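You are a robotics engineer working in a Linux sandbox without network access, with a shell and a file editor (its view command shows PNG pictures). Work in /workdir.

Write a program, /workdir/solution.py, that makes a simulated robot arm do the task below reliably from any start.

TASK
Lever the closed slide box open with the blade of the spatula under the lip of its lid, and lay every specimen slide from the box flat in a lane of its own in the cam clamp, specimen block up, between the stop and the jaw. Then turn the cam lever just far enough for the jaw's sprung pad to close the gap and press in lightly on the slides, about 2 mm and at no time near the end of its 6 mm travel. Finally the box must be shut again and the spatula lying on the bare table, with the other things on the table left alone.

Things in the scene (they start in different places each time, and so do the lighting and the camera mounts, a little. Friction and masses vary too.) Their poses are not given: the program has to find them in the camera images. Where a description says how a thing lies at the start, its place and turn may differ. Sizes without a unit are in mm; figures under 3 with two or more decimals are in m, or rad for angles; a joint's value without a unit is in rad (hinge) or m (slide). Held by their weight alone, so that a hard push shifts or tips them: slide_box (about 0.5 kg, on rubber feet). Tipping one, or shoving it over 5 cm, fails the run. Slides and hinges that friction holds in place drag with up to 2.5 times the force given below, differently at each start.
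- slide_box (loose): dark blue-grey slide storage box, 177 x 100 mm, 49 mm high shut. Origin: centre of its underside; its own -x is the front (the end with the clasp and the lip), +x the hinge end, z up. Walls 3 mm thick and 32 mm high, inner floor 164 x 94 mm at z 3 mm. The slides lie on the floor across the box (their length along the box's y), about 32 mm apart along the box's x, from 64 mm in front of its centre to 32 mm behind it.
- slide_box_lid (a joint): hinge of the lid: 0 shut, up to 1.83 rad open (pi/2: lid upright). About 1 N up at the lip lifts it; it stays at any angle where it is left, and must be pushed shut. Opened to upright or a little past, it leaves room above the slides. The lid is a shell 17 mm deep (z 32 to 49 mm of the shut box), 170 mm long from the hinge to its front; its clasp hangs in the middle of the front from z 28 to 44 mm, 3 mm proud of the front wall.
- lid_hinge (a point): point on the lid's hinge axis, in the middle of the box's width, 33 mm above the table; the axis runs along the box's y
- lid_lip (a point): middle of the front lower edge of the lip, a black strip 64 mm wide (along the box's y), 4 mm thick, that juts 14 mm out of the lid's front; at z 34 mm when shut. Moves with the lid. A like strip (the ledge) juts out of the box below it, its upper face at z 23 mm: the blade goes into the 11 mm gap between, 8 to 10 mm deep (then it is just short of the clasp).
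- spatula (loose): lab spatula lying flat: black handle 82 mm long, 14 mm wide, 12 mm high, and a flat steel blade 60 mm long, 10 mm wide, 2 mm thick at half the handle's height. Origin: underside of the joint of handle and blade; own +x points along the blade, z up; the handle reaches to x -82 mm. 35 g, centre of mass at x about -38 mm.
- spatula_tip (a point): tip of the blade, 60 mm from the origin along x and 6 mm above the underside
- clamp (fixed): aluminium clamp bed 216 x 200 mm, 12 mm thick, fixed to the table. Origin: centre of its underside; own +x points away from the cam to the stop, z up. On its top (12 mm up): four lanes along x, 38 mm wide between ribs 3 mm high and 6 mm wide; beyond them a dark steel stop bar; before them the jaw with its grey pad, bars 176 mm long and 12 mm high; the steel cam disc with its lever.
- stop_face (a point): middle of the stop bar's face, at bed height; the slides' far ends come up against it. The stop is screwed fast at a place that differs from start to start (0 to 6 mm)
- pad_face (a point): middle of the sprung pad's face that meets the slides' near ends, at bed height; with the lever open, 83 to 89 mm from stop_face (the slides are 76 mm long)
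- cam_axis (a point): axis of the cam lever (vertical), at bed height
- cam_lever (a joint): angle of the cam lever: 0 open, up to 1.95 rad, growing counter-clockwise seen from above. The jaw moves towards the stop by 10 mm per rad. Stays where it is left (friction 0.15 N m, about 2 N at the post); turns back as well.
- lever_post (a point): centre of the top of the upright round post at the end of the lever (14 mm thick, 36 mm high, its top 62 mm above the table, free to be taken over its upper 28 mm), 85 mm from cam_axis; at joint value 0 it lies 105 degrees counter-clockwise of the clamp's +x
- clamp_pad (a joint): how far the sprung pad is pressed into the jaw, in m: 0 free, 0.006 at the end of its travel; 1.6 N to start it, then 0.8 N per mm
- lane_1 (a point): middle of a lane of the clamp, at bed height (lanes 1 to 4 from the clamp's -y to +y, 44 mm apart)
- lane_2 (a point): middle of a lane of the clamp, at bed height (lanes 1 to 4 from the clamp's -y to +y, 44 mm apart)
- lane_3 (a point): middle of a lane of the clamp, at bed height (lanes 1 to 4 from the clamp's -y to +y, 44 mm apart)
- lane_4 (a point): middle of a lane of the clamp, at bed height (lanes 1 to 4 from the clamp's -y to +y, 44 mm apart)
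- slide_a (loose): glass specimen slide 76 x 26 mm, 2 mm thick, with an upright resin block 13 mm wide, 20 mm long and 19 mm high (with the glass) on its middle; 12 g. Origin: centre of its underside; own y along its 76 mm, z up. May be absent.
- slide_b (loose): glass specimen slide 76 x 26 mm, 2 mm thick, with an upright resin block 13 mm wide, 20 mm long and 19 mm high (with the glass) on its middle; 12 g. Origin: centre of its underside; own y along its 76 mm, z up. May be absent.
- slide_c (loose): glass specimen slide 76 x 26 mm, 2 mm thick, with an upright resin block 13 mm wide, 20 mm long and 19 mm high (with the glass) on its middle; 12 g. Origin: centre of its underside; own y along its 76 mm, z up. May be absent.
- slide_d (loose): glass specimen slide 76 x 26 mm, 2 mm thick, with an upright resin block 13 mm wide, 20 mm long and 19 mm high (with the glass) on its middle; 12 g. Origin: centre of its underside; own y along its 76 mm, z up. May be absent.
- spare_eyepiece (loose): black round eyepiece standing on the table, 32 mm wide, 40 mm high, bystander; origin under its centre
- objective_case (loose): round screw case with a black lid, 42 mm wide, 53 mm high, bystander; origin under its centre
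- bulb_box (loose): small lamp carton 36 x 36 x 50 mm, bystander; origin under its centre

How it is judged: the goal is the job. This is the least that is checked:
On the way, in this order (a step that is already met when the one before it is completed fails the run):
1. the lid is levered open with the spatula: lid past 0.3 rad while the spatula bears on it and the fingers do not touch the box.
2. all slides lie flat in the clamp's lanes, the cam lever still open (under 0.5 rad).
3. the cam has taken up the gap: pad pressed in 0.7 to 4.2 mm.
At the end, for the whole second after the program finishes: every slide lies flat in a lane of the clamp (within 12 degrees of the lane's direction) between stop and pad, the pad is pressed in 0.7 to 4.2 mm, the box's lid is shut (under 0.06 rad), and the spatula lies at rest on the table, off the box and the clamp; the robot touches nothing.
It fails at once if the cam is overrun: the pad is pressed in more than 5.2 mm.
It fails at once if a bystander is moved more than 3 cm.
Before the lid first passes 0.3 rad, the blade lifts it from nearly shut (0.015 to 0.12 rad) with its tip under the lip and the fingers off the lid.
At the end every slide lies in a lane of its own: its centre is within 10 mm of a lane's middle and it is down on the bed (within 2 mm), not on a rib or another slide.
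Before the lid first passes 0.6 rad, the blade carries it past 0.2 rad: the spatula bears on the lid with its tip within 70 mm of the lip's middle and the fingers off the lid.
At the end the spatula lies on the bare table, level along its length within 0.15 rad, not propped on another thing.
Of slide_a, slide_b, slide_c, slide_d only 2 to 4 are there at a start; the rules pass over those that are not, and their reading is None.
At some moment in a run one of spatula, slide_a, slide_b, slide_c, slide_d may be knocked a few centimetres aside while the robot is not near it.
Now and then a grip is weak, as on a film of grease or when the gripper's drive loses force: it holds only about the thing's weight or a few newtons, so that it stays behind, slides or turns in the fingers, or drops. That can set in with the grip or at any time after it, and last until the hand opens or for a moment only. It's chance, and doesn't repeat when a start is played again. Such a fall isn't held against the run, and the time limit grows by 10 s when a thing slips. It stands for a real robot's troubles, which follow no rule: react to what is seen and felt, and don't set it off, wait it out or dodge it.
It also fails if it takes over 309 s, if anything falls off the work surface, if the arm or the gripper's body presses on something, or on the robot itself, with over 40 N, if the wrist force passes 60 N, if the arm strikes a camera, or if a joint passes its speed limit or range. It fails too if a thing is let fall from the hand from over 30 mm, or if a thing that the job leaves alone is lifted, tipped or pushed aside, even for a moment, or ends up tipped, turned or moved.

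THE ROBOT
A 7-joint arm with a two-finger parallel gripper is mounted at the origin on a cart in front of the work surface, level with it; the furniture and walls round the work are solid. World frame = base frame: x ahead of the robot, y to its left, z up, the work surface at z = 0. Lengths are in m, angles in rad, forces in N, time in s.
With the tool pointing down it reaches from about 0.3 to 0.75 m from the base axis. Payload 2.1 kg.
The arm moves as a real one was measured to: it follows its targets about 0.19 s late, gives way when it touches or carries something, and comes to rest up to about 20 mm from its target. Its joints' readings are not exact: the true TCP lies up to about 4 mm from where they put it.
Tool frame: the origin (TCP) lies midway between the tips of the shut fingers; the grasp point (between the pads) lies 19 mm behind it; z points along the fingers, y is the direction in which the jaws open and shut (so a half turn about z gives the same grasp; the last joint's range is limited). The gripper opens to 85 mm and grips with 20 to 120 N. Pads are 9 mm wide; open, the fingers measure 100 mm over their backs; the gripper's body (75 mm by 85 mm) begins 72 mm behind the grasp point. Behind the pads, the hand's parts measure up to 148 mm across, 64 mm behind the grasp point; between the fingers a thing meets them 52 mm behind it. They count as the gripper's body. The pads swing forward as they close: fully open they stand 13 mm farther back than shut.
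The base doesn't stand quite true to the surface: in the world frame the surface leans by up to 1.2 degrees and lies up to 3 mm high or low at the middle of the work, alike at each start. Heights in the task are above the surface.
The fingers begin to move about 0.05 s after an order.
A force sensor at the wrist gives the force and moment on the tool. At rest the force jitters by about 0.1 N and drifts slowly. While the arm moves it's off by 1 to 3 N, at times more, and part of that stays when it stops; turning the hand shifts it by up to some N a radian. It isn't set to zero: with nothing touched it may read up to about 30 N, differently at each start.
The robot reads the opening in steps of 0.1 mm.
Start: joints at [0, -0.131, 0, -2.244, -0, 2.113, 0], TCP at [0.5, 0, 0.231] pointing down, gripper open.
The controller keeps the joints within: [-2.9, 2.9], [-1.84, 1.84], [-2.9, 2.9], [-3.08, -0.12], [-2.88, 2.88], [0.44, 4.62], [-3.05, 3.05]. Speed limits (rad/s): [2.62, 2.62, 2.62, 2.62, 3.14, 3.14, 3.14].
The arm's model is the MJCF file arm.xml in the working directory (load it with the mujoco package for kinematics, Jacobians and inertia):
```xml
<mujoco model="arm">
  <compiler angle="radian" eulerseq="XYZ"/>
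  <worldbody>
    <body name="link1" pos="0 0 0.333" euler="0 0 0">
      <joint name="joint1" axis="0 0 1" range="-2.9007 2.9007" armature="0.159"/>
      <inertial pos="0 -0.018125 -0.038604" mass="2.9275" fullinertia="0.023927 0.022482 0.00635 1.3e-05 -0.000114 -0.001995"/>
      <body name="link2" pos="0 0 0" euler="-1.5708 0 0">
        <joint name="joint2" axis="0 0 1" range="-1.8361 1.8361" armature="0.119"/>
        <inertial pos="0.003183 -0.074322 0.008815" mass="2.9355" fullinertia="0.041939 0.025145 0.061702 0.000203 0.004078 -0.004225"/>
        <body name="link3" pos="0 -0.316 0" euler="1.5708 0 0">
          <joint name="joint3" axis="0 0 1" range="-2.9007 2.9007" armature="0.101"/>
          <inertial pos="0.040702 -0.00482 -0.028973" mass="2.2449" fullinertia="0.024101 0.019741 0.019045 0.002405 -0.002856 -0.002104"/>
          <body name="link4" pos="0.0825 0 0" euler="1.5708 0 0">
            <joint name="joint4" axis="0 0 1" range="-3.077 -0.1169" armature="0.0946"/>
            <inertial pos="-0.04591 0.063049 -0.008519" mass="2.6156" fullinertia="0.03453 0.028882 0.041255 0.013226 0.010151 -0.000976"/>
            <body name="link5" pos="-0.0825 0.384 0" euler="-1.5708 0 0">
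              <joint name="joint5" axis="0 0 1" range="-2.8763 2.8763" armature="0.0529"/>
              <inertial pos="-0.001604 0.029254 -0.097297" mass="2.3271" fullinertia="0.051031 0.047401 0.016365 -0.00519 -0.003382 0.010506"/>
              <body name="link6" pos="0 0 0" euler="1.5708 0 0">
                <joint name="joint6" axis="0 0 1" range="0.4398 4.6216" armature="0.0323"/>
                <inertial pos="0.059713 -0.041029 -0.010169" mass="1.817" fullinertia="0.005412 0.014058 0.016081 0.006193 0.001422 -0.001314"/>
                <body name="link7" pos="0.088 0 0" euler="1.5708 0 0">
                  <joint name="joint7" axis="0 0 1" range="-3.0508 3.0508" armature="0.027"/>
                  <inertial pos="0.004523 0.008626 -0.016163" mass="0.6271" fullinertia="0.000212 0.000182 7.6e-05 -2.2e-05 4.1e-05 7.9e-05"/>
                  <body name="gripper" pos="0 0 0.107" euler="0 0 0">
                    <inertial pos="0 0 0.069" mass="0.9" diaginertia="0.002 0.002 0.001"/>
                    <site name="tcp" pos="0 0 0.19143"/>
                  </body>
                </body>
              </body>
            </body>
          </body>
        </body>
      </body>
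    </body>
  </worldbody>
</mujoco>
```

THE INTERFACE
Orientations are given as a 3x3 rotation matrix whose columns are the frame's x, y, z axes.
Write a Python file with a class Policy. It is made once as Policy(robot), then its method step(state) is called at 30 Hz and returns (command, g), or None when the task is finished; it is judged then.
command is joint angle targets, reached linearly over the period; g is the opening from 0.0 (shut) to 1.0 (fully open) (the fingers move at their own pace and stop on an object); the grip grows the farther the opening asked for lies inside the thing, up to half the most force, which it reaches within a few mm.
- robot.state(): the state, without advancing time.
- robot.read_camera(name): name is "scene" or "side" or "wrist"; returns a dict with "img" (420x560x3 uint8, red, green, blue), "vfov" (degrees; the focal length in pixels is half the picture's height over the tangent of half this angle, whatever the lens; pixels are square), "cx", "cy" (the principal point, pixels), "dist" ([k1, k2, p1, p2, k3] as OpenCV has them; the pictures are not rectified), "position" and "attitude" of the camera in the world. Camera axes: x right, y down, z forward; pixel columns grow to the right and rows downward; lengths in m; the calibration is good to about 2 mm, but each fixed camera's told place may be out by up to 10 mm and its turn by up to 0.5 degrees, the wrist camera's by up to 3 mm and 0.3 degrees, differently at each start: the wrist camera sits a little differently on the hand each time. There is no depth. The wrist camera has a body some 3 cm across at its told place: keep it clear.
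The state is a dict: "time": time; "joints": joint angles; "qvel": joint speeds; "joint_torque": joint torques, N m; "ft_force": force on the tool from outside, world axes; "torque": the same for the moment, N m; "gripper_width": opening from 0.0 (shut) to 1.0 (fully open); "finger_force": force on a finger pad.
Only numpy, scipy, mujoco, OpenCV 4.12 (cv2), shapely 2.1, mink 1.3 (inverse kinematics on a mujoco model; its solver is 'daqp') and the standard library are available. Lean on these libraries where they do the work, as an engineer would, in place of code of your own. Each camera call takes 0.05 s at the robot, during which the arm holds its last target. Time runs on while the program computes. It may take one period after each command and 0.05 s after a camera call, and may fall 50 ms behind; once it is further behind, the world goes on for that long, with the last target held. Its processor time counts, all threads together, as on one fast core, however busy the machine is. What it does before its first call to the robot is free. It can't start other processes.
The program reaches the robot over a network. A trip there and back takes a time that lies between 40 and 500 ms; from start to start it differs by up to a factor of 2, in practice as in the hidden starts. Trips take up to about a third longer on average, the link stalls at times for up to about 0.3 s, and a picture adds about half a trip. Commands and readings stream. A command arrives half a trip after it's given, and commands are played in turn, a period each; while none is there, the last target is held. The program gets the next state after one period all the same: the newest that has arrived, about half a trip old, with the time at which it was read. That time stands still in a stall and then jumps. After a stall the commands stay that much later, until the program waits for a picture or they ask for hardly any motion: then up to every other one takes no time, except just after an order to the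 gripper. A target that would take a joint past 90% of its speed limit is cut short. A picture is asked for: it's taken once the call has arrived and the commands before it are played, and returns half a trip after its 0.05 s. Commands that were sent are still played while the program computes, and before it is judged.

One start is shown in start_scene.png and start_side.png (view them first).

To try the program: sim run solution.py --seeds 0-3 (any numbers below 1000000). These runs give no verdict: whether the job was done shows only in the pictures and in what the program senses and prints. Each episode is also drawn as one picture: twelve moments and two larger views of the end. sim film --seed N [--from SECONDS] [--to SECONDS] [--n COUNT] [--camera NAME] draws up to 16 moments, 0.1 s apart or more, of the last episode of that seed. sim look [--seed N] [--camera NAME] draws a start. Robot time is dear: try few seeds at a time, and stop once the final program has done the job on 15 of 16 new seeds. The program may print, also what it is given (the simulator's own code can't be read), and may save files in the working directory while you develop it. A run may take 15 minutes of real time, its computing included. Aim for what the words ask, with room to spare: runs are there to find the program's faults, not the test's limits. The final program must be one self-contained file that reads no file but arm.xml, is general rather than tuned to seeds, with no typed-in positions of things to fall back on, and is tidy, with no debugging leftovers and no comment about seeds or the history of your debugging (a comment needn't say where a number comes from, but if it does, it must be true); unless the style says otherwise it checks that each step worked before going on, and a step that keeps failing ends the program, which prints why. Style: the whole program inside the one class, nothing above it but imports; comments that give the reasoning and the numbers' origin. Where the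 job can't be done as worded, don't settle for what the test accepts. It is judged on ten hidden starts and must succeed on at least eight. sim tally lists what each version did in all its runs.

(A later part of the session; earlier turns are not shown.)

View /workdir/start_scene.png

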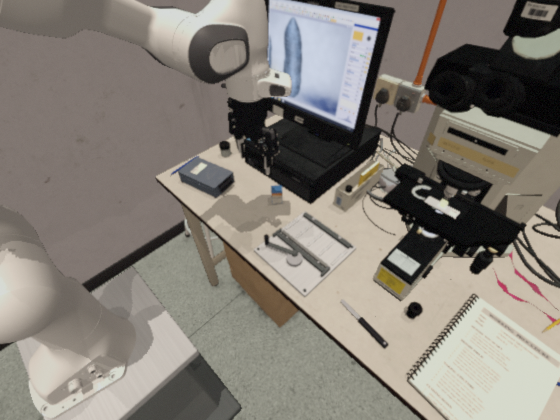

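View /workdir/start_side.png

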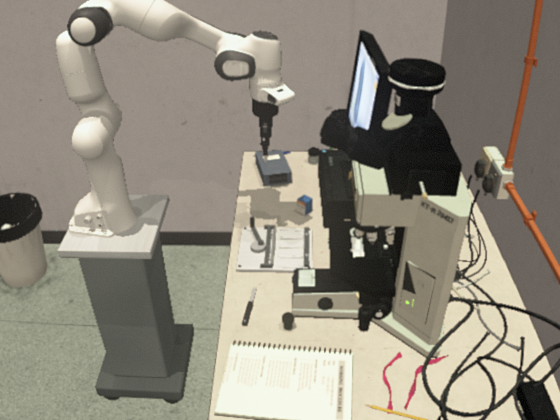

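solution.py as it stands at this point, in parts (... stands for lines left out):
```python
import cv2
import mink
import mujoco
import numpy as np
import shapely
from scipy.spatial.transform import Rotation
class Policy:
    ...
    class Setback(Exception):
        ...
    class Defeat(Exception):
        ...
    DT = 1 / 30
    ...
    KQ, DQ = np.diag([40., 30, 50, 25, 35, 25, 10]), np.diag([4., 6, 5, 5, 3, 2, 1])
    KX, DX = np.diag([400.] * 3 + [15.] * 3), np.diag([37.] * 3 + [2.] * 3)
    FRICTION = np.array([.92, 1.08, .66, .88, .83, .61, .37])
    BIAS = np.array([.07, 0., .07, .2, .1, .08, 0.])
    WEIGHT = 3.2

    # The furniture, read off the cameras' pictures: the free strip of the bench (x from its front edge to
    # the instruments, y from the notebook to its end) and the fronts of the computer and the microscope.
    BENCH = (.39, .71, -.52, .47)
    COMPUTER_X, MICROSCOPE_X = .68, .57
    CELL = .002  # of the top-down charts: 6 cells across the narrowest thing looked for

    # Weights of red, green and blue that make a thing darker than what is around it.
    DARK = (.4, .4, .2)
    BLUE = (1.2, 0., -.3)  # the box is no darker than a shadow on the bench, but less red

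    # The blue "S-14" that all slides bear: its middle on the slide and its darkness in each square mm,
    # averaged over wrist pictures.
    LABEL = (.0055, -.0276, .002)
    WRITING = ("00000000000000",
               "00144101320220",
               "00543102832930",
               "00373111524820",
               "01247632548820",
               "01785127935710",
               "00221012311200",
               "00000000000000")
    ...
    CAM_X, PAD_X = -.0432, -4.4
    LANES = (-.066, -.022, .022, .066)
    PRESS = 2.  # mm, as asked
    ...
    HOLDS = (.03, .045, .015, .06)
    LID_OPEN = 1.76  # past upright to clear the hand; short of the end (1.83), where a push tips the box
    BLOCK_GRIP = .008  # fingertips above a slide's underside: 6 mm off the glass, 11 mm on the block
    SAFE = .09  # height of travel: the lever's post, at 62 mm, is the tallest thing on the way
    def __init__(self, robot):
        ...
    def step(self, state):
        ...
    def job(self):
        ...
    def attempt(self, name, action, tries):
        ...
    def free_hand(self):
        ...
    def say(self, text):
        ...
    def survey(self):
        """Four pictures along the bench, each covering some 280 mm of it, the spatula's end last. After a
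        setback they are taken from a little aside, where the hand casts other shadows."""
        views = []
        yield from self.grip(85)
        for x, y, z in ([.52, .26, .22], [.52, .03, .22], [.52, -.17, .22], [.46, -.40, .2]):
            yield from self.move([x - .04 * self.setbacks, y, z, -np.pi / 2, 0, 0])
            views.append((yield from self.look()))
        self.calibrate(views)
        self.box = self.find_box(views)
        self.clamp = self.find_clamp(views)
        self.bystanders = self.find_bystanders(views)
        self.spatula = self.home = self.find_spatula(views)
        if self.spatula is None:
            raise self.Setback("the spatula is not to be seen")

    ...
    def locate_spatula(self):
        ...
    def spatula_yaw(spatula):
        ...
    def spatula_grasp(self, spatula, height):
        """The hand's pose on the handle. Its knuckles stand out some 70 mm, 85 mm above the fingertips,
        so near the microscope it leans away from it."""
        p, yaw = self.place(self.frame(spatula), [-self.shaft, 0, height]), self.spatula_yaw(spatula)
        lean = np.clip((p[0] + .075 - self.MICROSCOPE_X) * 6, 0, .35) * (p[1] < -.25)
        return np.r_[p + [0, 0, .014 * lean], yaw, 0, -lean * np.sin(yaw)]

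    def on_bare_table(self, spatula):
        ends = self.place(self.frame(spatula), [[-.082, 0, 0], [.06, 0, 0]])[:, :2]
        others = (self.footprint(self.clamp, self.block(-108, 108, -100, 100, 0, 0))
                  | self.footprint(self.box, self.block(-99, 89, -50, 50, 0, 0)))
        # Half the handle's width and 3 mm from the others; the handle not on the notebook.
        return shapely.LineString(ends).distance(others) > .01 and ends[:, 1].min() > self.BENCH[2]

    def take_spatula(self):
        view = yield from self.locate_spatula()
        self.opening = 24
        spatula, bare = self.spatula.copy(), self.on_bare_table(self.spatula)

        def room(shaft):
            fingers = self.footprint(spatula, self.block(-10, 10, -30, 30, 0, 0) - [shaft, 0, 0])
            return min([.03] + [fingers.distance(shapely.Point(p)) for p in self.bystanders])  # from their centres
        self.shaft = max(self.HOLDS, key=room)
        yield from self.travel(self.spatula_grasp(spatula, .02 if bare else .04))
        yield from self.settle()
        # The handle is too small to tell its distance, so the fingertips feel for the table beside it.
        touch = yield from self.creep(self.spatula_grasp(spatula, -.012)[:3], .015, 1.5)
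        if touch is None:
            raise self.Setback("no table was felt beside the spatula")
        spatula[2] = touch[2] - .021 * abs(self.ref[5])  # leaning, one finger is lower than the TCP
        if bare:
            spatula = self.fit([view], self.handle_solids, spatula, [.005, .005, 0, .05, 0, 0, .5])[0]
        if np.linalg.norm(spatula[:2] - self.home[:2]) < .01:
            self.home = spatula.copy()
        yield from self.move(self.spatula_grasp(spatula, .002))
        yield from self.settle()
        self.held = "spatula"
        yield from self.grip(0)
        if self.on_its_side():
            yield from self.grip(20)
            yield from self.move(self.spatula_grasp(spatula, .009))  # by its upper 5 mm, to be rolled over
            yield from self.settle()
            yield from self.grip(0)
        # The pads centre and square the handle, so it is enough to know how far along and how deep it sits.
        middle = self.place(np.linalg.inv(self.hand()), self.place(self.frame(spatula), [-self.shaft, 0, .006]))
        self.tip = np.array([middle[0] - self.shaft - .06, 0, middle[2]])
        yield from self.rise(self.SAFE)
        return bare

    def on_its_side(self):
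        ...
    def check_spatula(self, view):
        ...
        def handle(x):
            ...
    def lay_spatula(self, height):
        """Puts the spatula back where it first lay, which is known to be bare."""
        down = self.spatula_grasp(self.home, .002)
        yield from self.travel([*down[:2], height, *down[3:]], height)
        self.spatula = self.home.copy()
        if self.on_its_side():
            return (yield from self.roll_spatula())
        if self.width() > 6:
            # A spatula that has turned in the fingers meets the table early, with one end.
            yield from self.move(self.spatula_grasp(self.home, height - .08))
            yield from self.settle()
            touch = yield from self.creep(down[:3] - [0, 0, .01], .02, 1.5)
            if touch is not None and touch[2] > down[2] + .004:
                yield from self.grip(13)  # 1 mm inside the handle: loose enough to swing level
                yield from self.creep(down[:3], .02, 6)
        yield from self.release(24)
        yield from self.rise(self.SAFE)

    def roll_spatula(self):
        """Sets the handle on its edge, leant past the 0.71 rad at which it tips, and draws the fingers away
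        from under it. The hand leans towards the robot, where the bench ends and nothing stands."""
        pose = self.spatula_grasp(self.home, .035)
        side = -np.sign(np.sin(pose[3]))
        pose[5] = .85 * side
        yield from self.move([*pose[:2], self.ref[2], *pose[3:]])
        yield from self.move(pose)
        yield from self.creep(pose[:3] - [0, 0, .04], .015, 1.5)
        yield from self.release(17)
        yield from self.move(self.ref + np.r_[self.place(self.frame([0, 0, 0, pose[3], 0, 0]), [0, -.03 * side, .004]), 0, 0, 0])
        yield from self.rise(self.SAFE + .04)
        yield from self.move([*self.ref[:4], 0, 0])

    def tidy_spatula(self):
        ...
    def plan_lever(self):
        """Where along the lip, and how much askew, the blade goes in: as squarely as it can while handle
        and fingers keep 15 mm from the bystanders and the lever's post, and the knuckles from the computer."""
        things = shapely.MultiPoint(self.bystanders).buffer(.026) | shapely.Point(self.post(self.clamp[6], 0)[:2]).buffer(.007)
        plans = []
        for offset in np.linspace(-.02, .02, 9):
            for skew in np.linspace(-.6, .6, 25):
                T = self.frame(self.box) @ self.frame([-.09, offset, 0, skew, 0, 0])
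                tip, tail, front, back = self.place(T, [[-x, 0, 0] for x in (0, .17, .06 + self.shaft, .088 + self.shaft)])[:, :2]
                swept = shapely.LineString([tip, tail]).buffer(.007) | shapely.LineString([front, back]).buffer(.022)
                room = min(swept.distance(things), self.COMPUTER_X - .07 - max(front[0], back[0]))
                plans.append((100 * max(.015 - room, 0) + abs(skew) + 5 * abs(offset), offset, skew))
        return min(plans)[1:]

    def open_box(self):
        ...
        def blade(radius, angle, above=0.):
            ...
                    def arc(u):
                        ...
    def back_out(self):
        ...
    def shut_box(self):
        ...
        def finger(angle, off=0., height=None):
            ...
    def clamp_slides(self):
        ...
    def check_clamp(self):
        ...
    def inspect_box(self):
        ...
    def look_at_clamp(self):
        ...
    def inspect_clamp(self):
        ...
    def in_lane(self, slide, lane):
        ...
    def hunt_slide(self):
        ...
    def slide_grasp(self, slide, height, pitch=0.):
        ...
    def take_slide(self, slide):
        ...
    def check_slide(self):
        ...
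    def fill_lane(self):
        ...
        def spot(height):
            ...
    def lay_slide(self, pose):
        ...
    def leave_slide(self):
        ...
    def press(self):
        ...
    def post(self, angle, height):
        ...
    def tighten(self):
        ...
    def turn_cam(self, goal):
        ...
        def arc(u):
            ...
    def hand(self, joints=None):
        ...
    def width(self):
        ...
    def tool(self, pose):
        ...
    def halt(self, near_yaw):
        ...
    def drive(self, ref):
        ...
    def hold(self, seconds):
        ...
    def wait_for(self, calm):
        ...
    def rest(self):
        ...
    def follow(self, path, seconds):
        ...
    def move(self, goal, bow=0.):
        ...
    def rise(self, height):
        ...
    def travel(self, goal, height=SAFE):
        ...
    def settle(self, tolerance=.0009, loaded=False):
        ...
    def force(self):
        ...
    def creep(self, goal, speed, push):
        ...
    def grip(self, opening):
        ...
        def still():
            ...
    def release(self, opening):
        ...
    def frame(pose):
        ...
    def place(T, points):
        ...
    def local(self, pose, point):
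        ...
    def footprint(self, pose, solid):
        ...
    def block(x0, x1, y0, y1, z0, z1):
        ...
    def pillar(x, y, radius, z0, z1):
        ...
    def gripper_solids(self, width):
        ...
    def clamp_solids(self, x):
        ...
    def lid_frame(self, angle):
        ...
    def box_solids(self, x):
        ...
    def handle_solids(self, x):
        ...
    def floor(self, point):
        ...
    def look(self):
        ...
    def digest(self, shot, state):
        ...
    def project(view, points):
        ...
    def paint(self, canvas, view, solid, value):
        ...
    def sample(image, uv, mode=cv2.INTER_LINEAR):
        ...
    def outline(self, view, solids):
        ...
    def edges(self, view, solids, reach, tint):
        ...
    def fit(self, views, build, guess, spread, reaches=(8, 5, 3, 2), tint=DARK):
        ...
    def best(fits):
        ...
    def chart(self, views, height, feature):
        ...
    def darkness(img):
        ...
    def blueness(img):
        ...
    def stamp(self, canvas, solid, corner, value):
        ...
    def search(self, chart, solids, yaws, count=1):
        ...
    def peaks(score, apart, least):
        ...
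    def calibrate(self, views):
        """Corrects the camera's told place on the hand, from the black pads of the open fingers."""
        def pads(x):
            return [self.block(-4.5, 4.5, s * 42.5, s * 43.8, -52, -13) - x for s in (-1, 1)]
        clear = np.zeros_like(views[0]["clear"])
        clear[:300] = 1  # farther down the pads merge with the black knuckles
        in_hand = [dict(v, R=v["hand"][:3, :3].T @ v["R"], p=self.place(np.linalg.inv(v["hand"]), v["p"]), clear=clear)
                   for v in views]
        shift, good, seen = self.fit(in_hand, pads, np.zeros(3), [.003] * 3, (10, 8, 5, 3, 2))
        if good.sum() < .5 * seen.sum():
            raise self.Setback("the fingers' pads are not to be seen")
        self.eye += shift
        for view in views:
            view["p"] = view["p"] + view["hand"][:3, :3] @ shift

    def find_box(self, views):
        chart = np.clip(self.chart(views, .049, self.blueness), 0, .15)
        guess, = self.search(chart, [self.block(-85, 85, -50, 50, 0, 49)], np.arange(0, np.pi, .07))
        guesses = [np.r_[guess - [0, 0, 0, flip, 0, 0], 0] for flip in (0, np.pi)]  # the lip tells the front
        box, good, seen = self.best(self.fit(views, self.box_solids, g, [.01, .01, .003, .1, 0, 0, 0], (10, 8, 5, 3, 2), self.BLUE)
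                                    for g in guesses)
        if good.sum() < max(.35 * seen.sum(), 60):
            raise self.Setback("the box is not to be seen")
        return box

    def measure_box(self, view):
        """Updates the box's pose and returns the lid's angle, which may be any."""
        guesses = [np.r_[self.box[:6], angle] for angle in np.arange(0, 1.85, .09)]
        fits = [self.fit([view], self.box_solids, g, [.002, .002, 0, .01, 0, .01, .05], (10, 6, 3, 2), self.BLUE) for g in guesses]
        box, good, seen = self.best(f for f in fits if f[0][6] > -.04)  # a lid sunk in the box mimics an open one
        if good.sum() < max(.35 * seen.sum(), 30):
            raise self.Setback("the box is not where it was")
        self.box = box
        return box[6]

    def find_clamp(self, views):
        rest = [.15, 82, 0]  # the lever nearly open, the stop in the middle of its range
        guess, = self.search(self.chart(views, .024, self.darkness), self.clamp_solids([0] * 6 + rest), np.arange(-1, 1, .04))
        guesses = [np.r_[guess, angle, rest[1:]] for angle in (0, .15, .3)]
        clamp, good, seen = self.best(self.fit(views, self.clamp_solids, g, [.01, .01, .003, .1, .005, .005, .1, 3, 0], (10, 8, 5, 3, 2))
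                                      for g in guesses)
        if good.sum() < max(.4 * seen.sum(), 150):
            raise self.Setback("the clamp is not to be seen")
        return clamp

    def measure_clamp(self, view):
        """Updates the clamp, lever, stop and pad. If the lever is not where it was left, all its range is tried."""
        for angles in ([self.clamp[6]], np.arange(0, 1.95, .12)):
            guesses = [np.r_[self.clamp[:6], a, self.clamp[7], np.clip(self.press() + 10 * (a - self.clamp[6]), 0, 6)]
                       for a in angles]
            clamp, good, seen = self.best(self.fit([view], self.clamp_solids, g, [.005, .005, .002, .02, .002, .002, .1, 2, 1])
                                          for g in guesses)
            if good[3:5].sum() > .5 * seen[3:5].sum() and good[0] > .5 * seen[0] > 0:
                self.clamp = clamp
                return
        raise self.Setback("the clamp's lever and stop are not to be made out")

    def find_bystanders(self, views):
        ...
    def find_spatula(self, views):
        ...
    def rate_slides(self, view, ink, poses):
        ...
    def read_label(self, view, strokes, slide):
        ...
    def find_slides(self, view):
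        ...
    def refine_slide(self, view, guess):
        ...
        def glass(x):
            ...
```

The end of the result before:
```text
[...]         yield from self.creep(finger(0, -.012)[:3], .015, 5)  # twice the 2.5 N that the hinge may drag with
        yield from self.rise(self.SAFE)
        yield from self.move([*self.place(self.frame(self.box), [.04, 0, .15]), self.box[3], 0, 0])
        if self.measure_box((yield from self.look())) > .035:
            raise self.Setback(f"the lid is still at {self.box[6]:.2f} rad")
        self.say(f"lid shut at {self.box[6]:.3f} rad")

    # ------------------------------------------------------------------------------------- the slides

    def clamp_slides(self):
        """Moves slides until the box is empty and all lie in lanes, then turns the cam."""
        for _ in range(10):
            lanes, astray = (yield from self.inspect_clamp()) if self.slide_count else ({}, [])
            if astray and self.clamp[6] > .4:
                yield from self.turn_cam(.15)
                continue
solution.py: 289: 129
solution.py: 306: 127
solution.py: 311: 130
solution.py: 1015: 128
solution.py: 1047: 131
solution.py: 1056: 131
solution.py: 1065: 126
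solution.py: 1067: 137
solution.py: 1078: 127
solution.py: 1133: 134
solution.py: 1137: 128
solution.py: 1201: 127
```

```bash
cd /workdir && python - <<'E'
s=open('solution.py').read()
def rep(a,b):
    global s
    assert s.count(a)==1,a
    s=s.replace(a,b)
rep("""        self.spatula = self.home = self.find_spatula(views)
        if self.spatula is None:
            raise self.Setback("the spatula is not to be seen")
""","""        self.spatula = self.find_spatula(views)
        if self.spatula is None:
            raise self.Setback("the spatula is not to be seen")
        self.home = self.resting_place(self.spatula)
""")
rep("""    def on_bare_table(self, spatula):
        ends = self.place(self.frame(spatula), [[-.082, 0, 0], [.06, 0, 0]])[:, :2]
        others = (self.footprint(self.clamp, self.block(-108, 108, -100, 100, 0, 0))
                  | self.footprint(self.box, self.block(-99, 89, -50, 50, 0, 0)))
        # Half the handle's width and 3 mm from the others; the handle not on the notebook.
        return shapely.LineString(ends).distance(others) > .01 and ends[:, 1].min() > self.BENCH[2]
""","""    def on_bare_table(self, spatula, margin=0.):
        \"\"\"Whether it is within the free strip and more than 3 mm from the clamp and the box.\"\"\"
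        outline = self.footprint(spatula, self.block(-82, 60, -7, 7, 0, 0)).buffer(margin)
        others = (self.footprint(self.clamp, self.block(-108, 108, -100, 100, 0, 0))
                  | self.footprint(self.box, self.block(-99, 89, -50, 50, 0, 0)))
        x0, x1, y0, y1 = self.BENCH
        return outline.distance(others) > .003 and outline.within(shapely.box(x0, y0, x1, y1))

    def resting_place(self, spatula):
        \"\"\"Where the spatula first lies, or the nearest place to it that is bare with 8 mm to spare.\"\"\"
        steps = np.linspace(-.06, .06, 25)
        for shift in sorted(((x, y) for x in steps for y in steps), key=np.linalg.norm):
            spot = np.r_[spatula[:2] + shift, self.clamp[2], spatula[3:]]
            outline = self.footprint(spot, self.block(-82, 60, -7, 7, 0, 0))
            if self.on_bare_table(spot, .008) and all(outline.distance(shapely.Point(p)) > .024 for p in self.bystanders):
                return spot
        raise self.Setback("there is no bare place for the spatula")
""")
rep("""        if np.linalg.norm(spatula[:2] - self.home[:2]) < .01:
            self.home = spatula.copy()
""","""            self.home[2] = spatula[2]
""")
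rep('''"""Puts the spatula back where it first lay, which is known to be bare."""''','''"""Carries the spatula to its resting place at this height, and lays it down."""''')
rep("""        yield from self.move(self.ref + np.r_[self.place(self.frame([0, 0, 0, pose[3], 0, 0]), [0, -.03 * side, .004]), 0, 0, 0])
""","""        away = self.place(self.frame([0, 0, 0, pose[3], 0, 0]), [0, -.03 * side, .004])
        yield from self.move(self.ref + np.r_[away, 0, 0, 0])
""")
rep("""        things = shapely.MultiPoint(self.bystanders).buffer(.026) | shapely.Point(self.post(self.clamp[6], 0)[:2]).buffer(.007)
        plans = []
""","""        post = shapely.Point(self.post(self.clamp[6], 0)[:2])
        things = shapely.MultiPoint(self.bystanders).buffer(.026) | post.buffer(.007)
        # Behind the tip: itself, the handle's end and the fingers, going in and drawn 28 mm back out.
        marks = [[-x, 0, 0] for x in (0, .17, .06 + self.shaft, .088 + self.shaft)]
        plans = []
""")
rep("self.place(T, [[-x, 0, 0] for x in (0, .17, .06 + self.shaft, .088 + self.shaft)])[:, :2]","self.place(T, marks)[:, :2]")
rep("""        box, good, seen = self.best(self.fit(views, self.box_solids, g, [.01, .01, .003, .1, 0, 0, 0], (10, 8, 5, 3, 2), self.BLUE)
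                                    for g in guesses)
""","""        spread = [.01, .01, .003, .1, 0, 0, 0]
        box, good, seen = self.best(self.fit(views, self.box_solids, g, spread, self.FAR, self.BLUE) for g in guesses)
""")
rep("""        fits = [self.fit([view], self.box_solids, g, [.002, .002, 0, .01, 0, .01, .05], (10, 6, 3, 2), self.BLUE) for g in guesses]
""","""        spread = [.002, .002, 0, .01, 0, .01, .05]  # it may roll, as the bench leans
        fits = [self.fit([view], self.box_solids, g, spread, (10, 6, 3, 2), self.BLUE) for g in guesses]
""")
rep("""        guess, = self.search(self.chart(views, .024, self.darkness), self.clamp_solids([0] * 6 + rest), np.arange(-1, 1, .04))
""","""        chart = self.chart(views, .024, self.darkness)
        guess, = self.search(chart, self.clamp_solids([0] * 6 + rest), np.arange(-1, 1, .04))
""")
rep("""        clamp, good, seen = self.best(self.fit(views, self.clamp_solids, g, [.01, .01, .003, .1, .005, .005, .1, 3, 0], (10, 8, 5, 3, 2))
                                      for g in guesses)
""","""        spread = [.01, .01, .003, .1, .005, .005, .1, 3, 0]
        clamp, good, seen = self.best(self.fit(views, self.clamp_solids, g, spread, self.FAR) for g in guesses)
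""")
rep("""            clamp, good, seen = self.best(self.fit([view], self.clamp_solids, g, [.005, .005, .002, .02, .002, .002, .1, 2, 1])
                                          for g in guesses)
""","""            spread = [.005, .005, .002, .02, .002, .002, .1, 2, 1]
            clamp, good, seen = self.best(self.fit([view], self.clamp_solids, g, spread) for g in guesses)
""")
rep("[.003] * 3, (10, 8, 5, 3, 2))","[.003] * 3, self.FAR)")
rep("""across the narrowest thing looked for
""","""across the narrowest thing looked for
    FAR = (10, 8, 5, 3, 2)  # how many pixels from an outline its edge is sought, round by round, after a rough guess
""")
open('solution.py','w').write(s)
E
sed -n '425,612p' solution.py; sed -n '1000,1260p' solution.py;  awk 'length>122{print FNR": "length}' solution.py
```

```text
            raise self.Setback(f"the lid is still at {self.box[6]:.2f} rad")
        self.say(f"lid shut at {self.box[6]:.3f} rad")

    # ------------------------------------------------------------------------------------- the slides

    def clamp_slides(self):
        """Moves slides until the box is empty and all lie in lanes, then turns the cam."""
        for _ in range(10):
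            lanes, astray = (yield from self.inspect_clamp()) if self.slide_count else ({}, [])
            if astray and self.clamp[6] > .4:
                yield from self.turn_cam(.15)
                continue
            if not astray and self.box[6] > 1:
                astray = yield from self.inspect_box()
                self.slide_count = max(self.slide_count, len(lanes) + len(astray), 2)
            if not astray and len(lanes) < self.slide_count:
                astray = yield from self.hunt_slide()
            if not astray:
                return (yield from self.tighten())
            yield from self.take_slide(astray[0])
            yield from self.fill_lane()
        raise self.Setback("the slides do not stay in their lanes")

    def check_clamp(self):
        lanes, astray = yield from self.inspect_clamp()
        if astray or len(lanes) < self.slide_count or abs(self.press() - self.PRESS) > .8:
            yield from self.clamp_slides()

    def inspect_box(self):
        """The slides in the box, the frontmost first. The camera is on the side away from the lid."""
        self.opening = 85  # the fingers out of the picture
        yield from self.travel([*self.place(self.frame(self.box), [.025, 0, .11]), self.box[3], 0, 0])
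        slides = self.find_slides((yield from self.look()))
        return sorted(slides, key=lambda s: self.local(self.box, s)[0])

    def look_at_clamp(self):
        view = yield from self.look()
        if self.held:
            self.paint(view["clear"], view, self.place(view["hand"], self.block(-16, 16, -42, 42, -12, 12)), 0)
        return view

    def inspect_clamp(self):
        """Measures the clamp from straight above the pad; returns the slides by lane, and those astray.
        Glare can hide a slide or shift its outline, so bad news is checked from a second place."""
        lanes = {}
        for second in (False, True):
            p = self.place(self.frame(self.clamp), [.055 if second else .02, .062, self.SAFE])
            yield from self.travel([*p, self.clamp[3] + np.pi / 2, 0, 0])
            view = yield from self.look_at_clamp()
            if not second:
                self.measure_clamp(view)
            slides = self.find_slides(view)
            lanes |= {k: s for s in slides for k in range(4) if self.in_lane(s, k)}
            astray = [s for s in slides if all(np.linalg.norm(s[:2] - other[:2]) > .01 for other in lanes.values())]
            if not astray and len(lanes) >= self.laid:
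                break
        self.laid = len(lanes)
        return lanes, astray

    def in_lane(self, slide, lane):
        """A slide has 6 mm to either rib, which run 32 mm each way; 1.5 to 3 mm are allowed for the camera."""
        x, y, _ = self.local(self.clamp, slide) * 1000
        pad, stop = self.PAD_X + 10 * self.clamp[6] - max(self.press(), 0), self.clamp[7]
        return (abs(y - 1000 * self.LANES[lane]) + 32 * abs(np.cos(slide[3] - self.clamp[3])) < 7.5
                and pad - 3 < x - 38 and x + 38 < stop + 3)

    def hunt_slide(self):
        """Looks for a dropped or knocked slide, from the box's front to beyond the clamp."""
        self.opening = 85
        for y in np.linspace(self.box[1] - .03, self.clamp[1] - .06, 4):
            yield from self.travel([.53, y, .14, np.pi / 2, 0, 0])
            slides = [s for s in self.find_slides((yield from self.look()))
                      if (np.abs(self.local(self.clamp, s)[:2] - [.04, 0]) > [.012, .075]).any()]
            if slides:
                return slides
        raise self.Setback("a slide is missing")

    def slide_grasp(self, slide, height, pitch=0.):
        """The jaws shut along the slide, on the block's ends: that centres it in the direction in which the
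        lane is tight. Of the two ways round, the one that keeps the last joint well within its range."""
        middle = np.arctan2(slide[1], slide[0]) + 1.1
        yaw = middle + (slide[3] - middle + np.pi / 2) % np.pi - np.pi / 2
        return np.r_[slide[:2], slide[2] + height, yaw, pitch, 0]

    def take_slide(self, slide):
        self.opening, pitch = 34, 0.
        x, y, _ = self.local(self.box, slide)
        if abs(x) < .085 and abs(y) < .05:
            # Near the hinge the hand leans forward, to keep its body (90 mm up) in front of the lid.
            skew = slide[3] - self.box[3]
            bulk = max(.0375, .07 * abs(np.sin(skew)) + .018 * abs(np.cos(skew)))
            pitch = -np.clip((x + bulk - .086) / .09, 0, .4)
        else:
            # It may lie on top of something: seen from straight above, its height does not matter.
            above = self.slide_grasp(slide, .1)
            if np.linalg.norm(slide[:2] - self.box[:2]) > .1:
                above[:2] += self.tool(above)[:2, 0] * .06
            yield from self.travel(above)
            near = [s for s in self.find_slides((yield from self.look())) if np.linalg.norm(s[:2] - slide[:2]) < .02]
            if not near:
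                raise self.Setback("the slide is not where it was seen")
            slide = near[0]
        yield from self.travel(self.slide_grasp(slide, .036, pitch))
        yield from self.settle()
        touch = yield from self.creep(self.slide_grasp(slide, self.BLOCK_GRIP)[:3], .03, 2.5)
        if touch is not None:
            yield from self.move([*self.ref[:2], touch[2] + .004, *self.ref[3:]])
        yield from self.settle(.0012)
        self.held, self.slide_origin = "slide", self.ref.copy()
        yield from self.grip(0)
        yield from self.rise(self.SAFE)
        self.check_slide()

    def check_slide(self):
        """The 20 mm block reads 17 mm in a sound grip and 20 mm in a weak one."""
        if not 15 < self.width() < 21.5:
            raise self.Setback(f"the fingers, {self.width():.1f} mm apart, do not hold a slide by its ends")

    def fill_lane(self):
        pitch = self.ref[4]
        lanes, astray = yield from self.inspect_clamp()
        self.check_slide()
        free = [k for k, y in enumerate(self.LANES) if k not in lanes and all(
            self.footprint(s, self.block(-13, 13, -38, 38, 0, 0)).distance(
                self.footprint(self.clamp, self.block(0, 80, 1000 * y - 13, 1000 * y + 13, 0, 0))) > .002 for s in astray)]
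        if not free:
            raise self.Setback("no lane is free")

        def spot(height):
            x = (self.PAD_X + 10 * self.clamp[6] + self.clamp[7]) / 2000
            p = self.place(self.frame(self.clamp), [x, self.LANES[free[0]], .012 + self.BLOCK_GRIP + height])
            return np.r_[p, self.clamp[3] + np.pi / 2, pitch, 0]

        # The slide may have as little as 2.5 mm at each end, so the clamp is measured again from just
        # above its bars, where the errors of the arm's readings are the same as at the bed.
        yield from self.travel(spot(.02))
        view = yield from self.look_at_clamp()
        self.clamp = self.fit([view], self.clamp_solids, self.clamp, [.002, .002, .0005, .002, 0, 0, 0, 0, 0], (5, 3, 2))[0]
        yield from self.move(spot(.017))
        yield from self.settle(.0006)
        self.check_slide()
        touch = yield from self.creep(spot(-.012)[:3], .015, 1.5)
        if touch is not None and touch[2] > spot(.009)[2]:
            raise self.Setback("the slide came down on the stop or the pad")  # they are 12 mm high
        yield from self.leave_slide()
        self.laid += 1
        self.say(f"slide laid in lane {free[0] + 1}")

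    def lay_slide(self, pose):
        yield from self.travel(pose + [0, 0, .03, 0, 0, 0])
        yield from self.settle()
        yield from self.creep(pose[:3] - [0, 0, .012], .015, 1.5)
        yield from self.leave_slide()

    def leave_slide(self):
        yield from self.release(34)
        yield from self.move(self.ref + [0, 0, .02, 0, 0, 0])
        yield from self.rise(self.SAFE)

    # ---------------------------------------------------------------------------------------- the cam

    def press(self):
        """How far the pad is pressed in (mm), negative while there is a gap. Its 3 N are lost in the
        lever's friction, so it is worked out from the stop, the jaw and the slides' length: with 76 mm
        slides between them, stop and pad measured 76.7 mm apart in the pictures."""
        return self.PAD_X + 10 * self.clamp[6] + 76.7 - self.clamp[7]

    def post(self, angle, height):
        """The hand's pose on the lever's post, with the jaws along its path so that a pad pushes it."""
        bearing = np.radians(105) + angle
        p = [self.CAM_X + .085 * np.cos(bearing), .085 * np.sin(bearing), height]
        return np.r_[self.place(self.frame(self.clamp), p), self.clamp[3] + bearing - np.pi, 0, 0]

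    def tighten(self):
        for _ in range(4):
            lanes, astray = yield from self.inspect_clamp()
            if astray or len(lanes) < self.slide_count:
                raise self.Setback("a slide has left its lane")
            # Once the pad bears on the slides, its own place against the jaw is a second measure.
            press = (self.press() + self.clamp[8]) / 2 if self.press() > 1 else self.press()
            if abs(press - self.PRESS) < .5:
                return self.say(f"{len(lanes)} slides clamped, pad pressed in {press:.1f} mm")
            yield from self.turn_cam(self.clamp[6] + (self.PRESS - press) / 10)
        raise self.Setback("the pad does not come to 2 mm")

    def turn_cam(self, goal):
        start = self.clamp[6]
        self.opening = 34
            count += seen
        return total / np.maximum(count, 1)

    @staticmethod
    def darkness(img):
        """How much darker than its surroundings something under 38 mm wide is; wide shadows drop out."""
        grey = img.mean(2) + 5
        return np.clip(.85 - grey / cv2.morphologyEx(grey, cv2.MORPH_CLOSE, np.ones((19, 19))), 0, .55)

    @staticmethod
    def blueness(img):
        """Above the bench's: about 0.2 for the box and 0.5 for the carton's top."""
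        blue = (img[..., 2] - img[..., 0]) / (img[..., 2] + img[..., 0] + 20)
        return blue - np.median(blue)

    def stamp(self, canvas, solid, corner, value):
        """Fills a solid's outline in a chart whose first cell is at this corner."""
        cells = (solid[:, :2] - corner)[:, ::-1] / self.CELL
        cv2.fillConvexPoly(canvas, cv2.convexHull(np.round(cells * 16).astype(np.int32)), value, shift=4)

    def search(self, chart, solids, yaws, count=1):
        """The poses at which the chart is highest inside the solids, compared with 10 mm around them."""
        half = int(np.linalg.norm(np.vstack(solids)[:, :2], axis=1).max() / self.CELL) + 6
        first, _, count_y, _ = cv2.boundingRect((chart > 0).astype(np.uint8))
        chart = chart[:, first:first + max(count_y, 1)]  # only the part that was in view, for speed
        best, turn = np.full(chart.shape, -np.inf), np.zeros(chart.shape)
        for yaw in yaws:
            shape, T = np.zeros((2 * half + 1,) * 2, np.uint8), self.frame([0, 0, 0, yaw, 0, 0])
            for solid in solids:
                self.stamp(shape, self.place(T, solid), -half * self.CELL, 1)
            ring = cv2.dilate(shape, cv2.getStructuringElement(cv2.MORPH_ELLIPSE, (11, 11))) - shape
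            score = cv2.filter2D(chart, -1, np.float32(shape / shape.sum() - ring / ring.sum()), borderType=cv2.BORDER_CONSTANT)
            turn[score > best] = yaw
            best = np.maximum(best, score)
        return [np.array([self.BENCH[0] + i * self.CELL, self.BENCH[2] + (first + j) * self.CELL, 0, turn[i, j], 0, 0])
                for i, j in self.peaks(best, 15, 0)[:count]]

    @staticmethod
    def peaks(score, apart, least):
        cells = np.argwhere((score == cv2.dilate(score, np.ones((apart, apart)))) & (score > least))
        return cells[np.argsort(-score[tuple(cells.T)])]

    # --------------------------------------------------------------------------------- finding things

    def calibrate(self, views):
        """Corrects the camera's told place on the hand, from the black pads of the open fingers."""
        def pads(x):
            return [self.block(-4.5, 4.5, s * 42.5, s * 43.8, -52, -13) - x for s in (-1, 1)]
        clear = np.zeros_like(views[0]["clear"])
        clear[:300] = 1  # farther down the pads merge with the black knuckles
        in_hand = [dict(v, R=v["hand"][:3, :3].T @ v["R"], p=self.place(np.linalg.inv(v["hand"]), v["p"]), clear=clear)
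                   for v in views]
        shift, good, seen = self.fit(in_hand, pads, np.zeros(3), [.003] * 3, self.FAR)
        if good.sum() < .5 * seen.sum():
            raise self.Setback("the fingers' pads are not to be seen")
        self.eye += shift
        for view in views:
            view["p"] = view["p"] + view["hand"][:3, :3] @ shift

    def find_box(self, views):
        chart = np.clip(self.chart(views, .049, self.blueness), 0, .15)
        guess, = self.search(chart, [self.block(-85, 85, -50, 50, 0, 49)], np.arange(0, np.pi, .07))
        guesses = [np.r_[guess - [0, 0, 0, flip, 0, 0], 0] for flip in (0, np.pi)]  # the lip tells the front
        spread = [.01, .01, .003, .1, 0, 0, 0]
        box, good, seen = self.best(self.fit(views, self.box_solids, g, spread, self.FAR, self.BLUE) for g in guesses)
        if good.sum() < max(.35 * seen.sum(), 60):
            raise self.Setback("the box is not to be seen")
        return box

    def measure_box(self, view):
        """Updates the box's pose and returns the lid's angle, which may be any."""
        guesses = [np.r_[self.box[:6], angle] for angle in np.arange(0, 1.85, .09)]
        spread = [.002, .002, 0, .01, 0, .01, .05]  # it may roll, as the bench leans
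        fits = [self.fit([view], self.box_solids, g, spread, (10, 6, 3, 2), self.BLUE) for g in guesses]
        box, good, seen = self.best(f for f in fits if f[0][6] > -.04)  # a lid sunk in the box mimics an open one
        if good.sum() < max(.35 * seen.sum(), 30):
            raise self.Setback("the box is not where it was")
        self.box = box
        return box[6]

    def find_clamp(self, views):
        rest = [.15, 82, 0]  # the lever nearly open, the stop in the middle of its range
        chart = self.chart(views, .024, self.darkness)
        guess, = self.search(chart, self.clamp_solids([0] * 6 + rest), np.arange(-1, 1, .04))
        guesses = [np.r_[guess, angle, rest[1:]] for angle in (0, .15, .3)]
        spread = [.01, .01, .003, .1, .005, .005, .1, 3, 0]
        clamp, good, seen = self.best(self.fit(views, self.clamp_solids, g, spread, self.FAR) for g in guesses)
        if good.sum() < max(.4 * seen.sum(), 150):
            raise self.Setback("the clamp is not to be seen")
        return clamp

    def measure_clamp(self, view):
        """Updates the clamp, lever, stop and pad. If the lever is not where it was left, all its range is tried."""
        for angles in ([self.clamp[6]], np.arange(0, 1.95, .12)):
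            guesses = [np.r_[self.clamp[:6], a, self.clamp[7], np.clip(self.press() + 10 * (a - self.clamp[6]), 0, 6)]
                       for a in angles]
            spread = [.005, .005, .002, .02, .002, .002, .1, 2, 1]
            clamp, good, seen = self.best(self.fit([view], self.clamp_solids, g, spread) for g in guesses)
            if good[3:5].sum() > .5 * seen[3:5].sum() and good[0] > .5 * seen[0] > 0:
                self.clamp = clamp
                return
        raise self.Setback("the clamp's lever and stop are not to be made out")

    def find_bystanders(self, views):
        """The places of the two that the fingers come near: the blue carton in front of the box, and the
        black eyepiece at the spatula's end of the bench."""
        blue = np.clip(self.chart(views, .05, self.blueness), 0, .25)
        self.stamp(blue, self.place(self.frame(self.box), self.block(-90, 200, -60, 60, 0, 0)), self.BENCH[::2], 0)
        dark = self.chart(views[-1:], .04, self.darkness)
        found = (self.search(blue, [self.block(-18, 18, -18, 18, 0, 50)], np.arange(0, np.pi / 2, .3))
                 + self.search(dark, [self.pillar(0, 0, 16, 0, 40)], [0]))
        return [pose[:2] for pose in found]

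    def find_spatula(self, views):
        """A dark bar of the handle's size, told from other bars, and its ends from each other, by the bright
        rivet near its tail and by the steel blade, a line that is bluer than the bench beside it."""
        chart = self.chart(views, .01, self.darkness)
        for solid in [*self.clamp_solids(self.clamp), self.block(1000 * self.MICROSCOPE_X, 800, -500, -320, 0, 0)]:
            self.stamp(chart, solid, self.BENCH[::2], 0)
        spots = np.array([[(x, y, 12) for x in (-76.5, -75, -73.5) for y in (-1.5, 0, 1.5)],
                          [(x, 0, 12) for x in np.linspace(-66, -10, 9)],
                          *([(x, y, 7) for x in np.linspace(8, 48, 9)] for y in (-11, 11, -2, -1, 0, 1, 2))]) / 1000
        best, found = .8, None  # in trial pictures it scored over 3 lying flat and 1.1 to 2.6 on its side
        for guess in self.search(chart, [self.block(-41, 41, -6, 6, 0, 12)], np.arange(0, np.pi, .07), 5):
            for yaw in (guess[3], guess[3] - np.pi):
                start = [guess[0] + .041 * np.cos(yaw), guess[1] + .041 * np.sin(yaw), self.floor(guess), yaw, 0, 0, 0]
                pose, good, seen = self.fit(views, self.handle_solids, start, [.01, .01, 0, .1, 0, 0, .5])
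                for view in views:
                    uv = self.project(view, self.place(self.frame(pose), spots))
                    if good.sum() < .55 * seen.sum() or not self.sample(view["clear"], uv[:2], cv2.INTER_NEAREST).all():
                        continue
                    colours = self.sample(view["img"], uv)
                    grey, blue = colours.mean(2), np.median(self.blueness(colours), axis=1)
                    rivet = np.clip((grey[0].max() - grey[1].max()) / 25, 0, 1)  # hidden if it lies on its side
                    steel = np.clip((blue[4:].max() - blue[2:4].max()) / .025, 0, 2)
                    line = np.median(np.abs(grey[4:, None] - grey[2:4]).min(1).max(0))
                    pale = np.median(grey[4:]) > 1.4 * np.median(grey[1])
                    score = rivet + pale * (steel + min(line / 15, 1)) + good.sum() / seen.sum() - 1
                    if score > best:
                        best, found = score, pose
        return found

    def rate_slides(self, view, ink, poses):
        """How well a slide at each pose explains the picture, 0 to 1. No one sign is enough: the outline of
        the glass is faint on the lit bed, the label's writing in the glare of the box."""
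        rim = [[(s * (13 + d), y, 2) for s in (-1, 1) for y in np.linspace(-34, 34, 9)]
               + [(x, s * (38 + d), 2) for s in (-1, 1) for x in (-8, 0, 8)] for d in (-1.2, 1.2)]
        u, v, _ = np.multiply(self.LABEL, 1000)
        groups = [*rim,
                  [(u + x, v + y, 2) for x in (-1.5, 0, 1.5) for y in (-4.5, -3, -1.5, 1.5, 3, 4.5)],  # the writing
                  [(u + x, v + y, 2) for x, y in ((-5, -4), (-5, 0), (-5, 4), (-9, 0), (5, -3), (5, 3), (0, 8), (0, -8))],
                  [(x * k, y * k, z) for k, z in ((1, 5), (.65, 18)) for x in (-5, 0, 5) for y in (-8.5, 0, 8.5)],  # the block tapers
                  [(x, y, 10) for x in (-5, 0, 5) for y in (-14, 14)]]
        x, y, z = np.vstack(groups).T / 1000
        cos, sin = np.cos(poses[:, 3:4]), np.sin(poses[:, 3:4])
        uv = self.project(view, np.stack(np.broadcast_arrays(cos * x - sin * y, sin * x + cos * y, z), -1) + poses[:, None, :3])
        cuts = np.cumsum([len(g) for g in groups])[:-1]
        inner, outer, _, _, top, beside = np.split(self.sample(view["img"], uv), cuts, axis=1)
        _, _, writing, blank, _, _ = np.split(self.sample(ink, uv), cuts, axis=1)
        seen = self.sample(view["clear"], uv[:, :cuts[0]], cv2.INTER_NEAREST)
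        pale = inner[..., 1] > .55 * view["white"]
        outline = (np.tanh(np.linalg.norm(inner - outer, axis=2) / 25) * pale * seen).sum(1) / np.maximum(seen.sum(1), 16)
        label = np.tanh(np.maximum(writing.mean(1) - 1.5 * blank.mean(1), 0) / 4)
        block = np.tanh(np.maximum(top[..., 1].mean(1, keepdims=True) - beside[..., 1], 0) / 15).mean(1)
        white = np.clip((top[..., 1] / view["white"] - .9) / .07, 0, 1).mean(1)
        return white * (outline + label + block) / 3

    def read_label(self, view, strokes, slide):
        """How like the writing on the labels the picture is, up to 1, within 2 mm and 7 degrees of this pose."""
        writing = cv2.resize(np.float32([[*map(int, row)] for row in self.WRITING]), (27, 15), interpolation=cv2.INTER_CUBIC)
        grid = np.stack(np.broadcast_arrays(np.arange(11, -12, -1)[:, None], np.arange(17, -18, -1), 0), -1) / 2000
        middle = self.place(self.frame(slide), self.LABEL)
        patches = [self.sample(strokes, self.project(view, self.place(self.frame([*middle, slide[3] + turn, 0, 0]), grid)))
                   for turn in (-.12, 0, .12)]
        return max(cv2.matchTemplate(p, writing, cv2.TM_CCOEFF_NORMED).max() for p in patches)

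    def find_slides(self, view):
        """Slides are tried at every turn about each white blob, as its block, and each blue one, as its writing."""
        img, small = view["img"], np.ones((9, 9))
        view["white"] = np.percentile(img[..., 1], 99.9)
        blue = cv2.GaussianBlur(img[..., 2] - img[..., :2].mean(2), (0, 0), .7)
        strokes = cv2.morphologyEx(img.mean(2), cv2.MORPH_BLACKHAT, small)  # thin dark lines, not the edges of shadows
        ink = np.minimum(cv2.morphologyEx(blue, cv2.MORPH_TOPHAT, small), strokes / 3) * view["clear"]
        size = int(.013 * view["K"][0, 0] / view["p"][2]) | 1  # the block's width in pixels
        green = cv2.GaussianBlur(img[..., 1], (0, 0), 1.5)
        blobs = np.minimum(cv2.morphologyEx(green, cv2.MORPH_TOPHAT, np.ones((2 * size + 1,) * 2)), 30)
        blobs = cv2.GaussianBlur(blobs * (green > .95 * view["white"]) * view["clear"], (0, 0), size / 3)
        marks = cv2.GaussianBlur(np.minimum(ink, 12) * (green > .4 * view["white"]), (0, 0), size / 6)
        steps = np.array([(x, y, 0, yaw, 0, 0) for x in (-1, 0, 1) for y in (-1, 0, 1) for yaw in (-1, 0, 1)])
        turns = np.arange(0, 2 * np.pi, .08)
        guesses = []
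        for cells, (x, y, z) in ((self.peaks(blobs, size, 6), (0, 0, .0105)), (self.peaks(marks, size, 2), self.LABEL)):
            for v, u in cells[:24]:
                ray = view["R"] @ np.linalg.solve(view["K"], [u, v, 1])
                floor = self.floor(view["p"] + ray * (z + .005 - view["p"][2]) / ray[2])
                p = view["p"] + ray * (floor + z - view["p"][2]) / ray[2]
                poses = np.c_[p[0] - x * np.cos(turns) + y * np.sin(turns), p[1] - x * np.sin(turns) - y * np.cos(turns),
                              floor + 0 * turns, turns, np.zeros((len(turns), 2))]
                poses = (poses[:, None] + steps[1::3] * .002).reshape(-1, 6)
                for stride in (1, 1, .5, .5, .25, 0):  # uphill in shrinking steps
                    score = self.rate_slides(view, ink, poses)
                    best = poses[score.argmax()]
                    if score.max() < .3:
                        break
                    poses = best + steps * [.001, .001, 0, .03, 0, 0] * stride
                if score.max() > .4:
                    guesses.append((score.max() + self.read_label(view, strokes, best), best))
        slides = []
        for score, guess in sorted(guesses, key=lambda g: -g[0]):
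            # A white label can pass for a block, but it lies on the glass of a better guess.
            # In trial pictures slides scored 1.4 and more, the lid's label 1.3, anything else under 1.2.
            if score > 1.32 and not any((np.abs(self.local(s, guess)[:2]) < [.014, .04]).all() for s in slides):
                slides.append(self.refine_slide(view, guess))
        return slides

    def refine_slide(self, view, guess):
        """The writing pins one end of a slide only, so its glass is fitted from several turns about it."""
        def glass(x):
            return [self.place(self.frame(x), self.block(-13, 13, -38, 38, 1, 2))]
        starts = [np.r_[self.place(self.frame(guess), [-.027 * turn, 0, 0]), guess[3] + turn, 0, 0] for turn in (-.12, 0, .12)]
        pose, good, seen = self.best(self.fit([view], glass, s, [.002, .002, 0, .05, 0, 0], (4, 3, 2), None) for s in starts)
        return pose if good.sum() > .6 * seen.sum() else guess
549: 123
562: 124
992: 125
1031: 128
1151: 134
1155: 128
1169: 125
1172: 123
1219: 127
1220: 125
```

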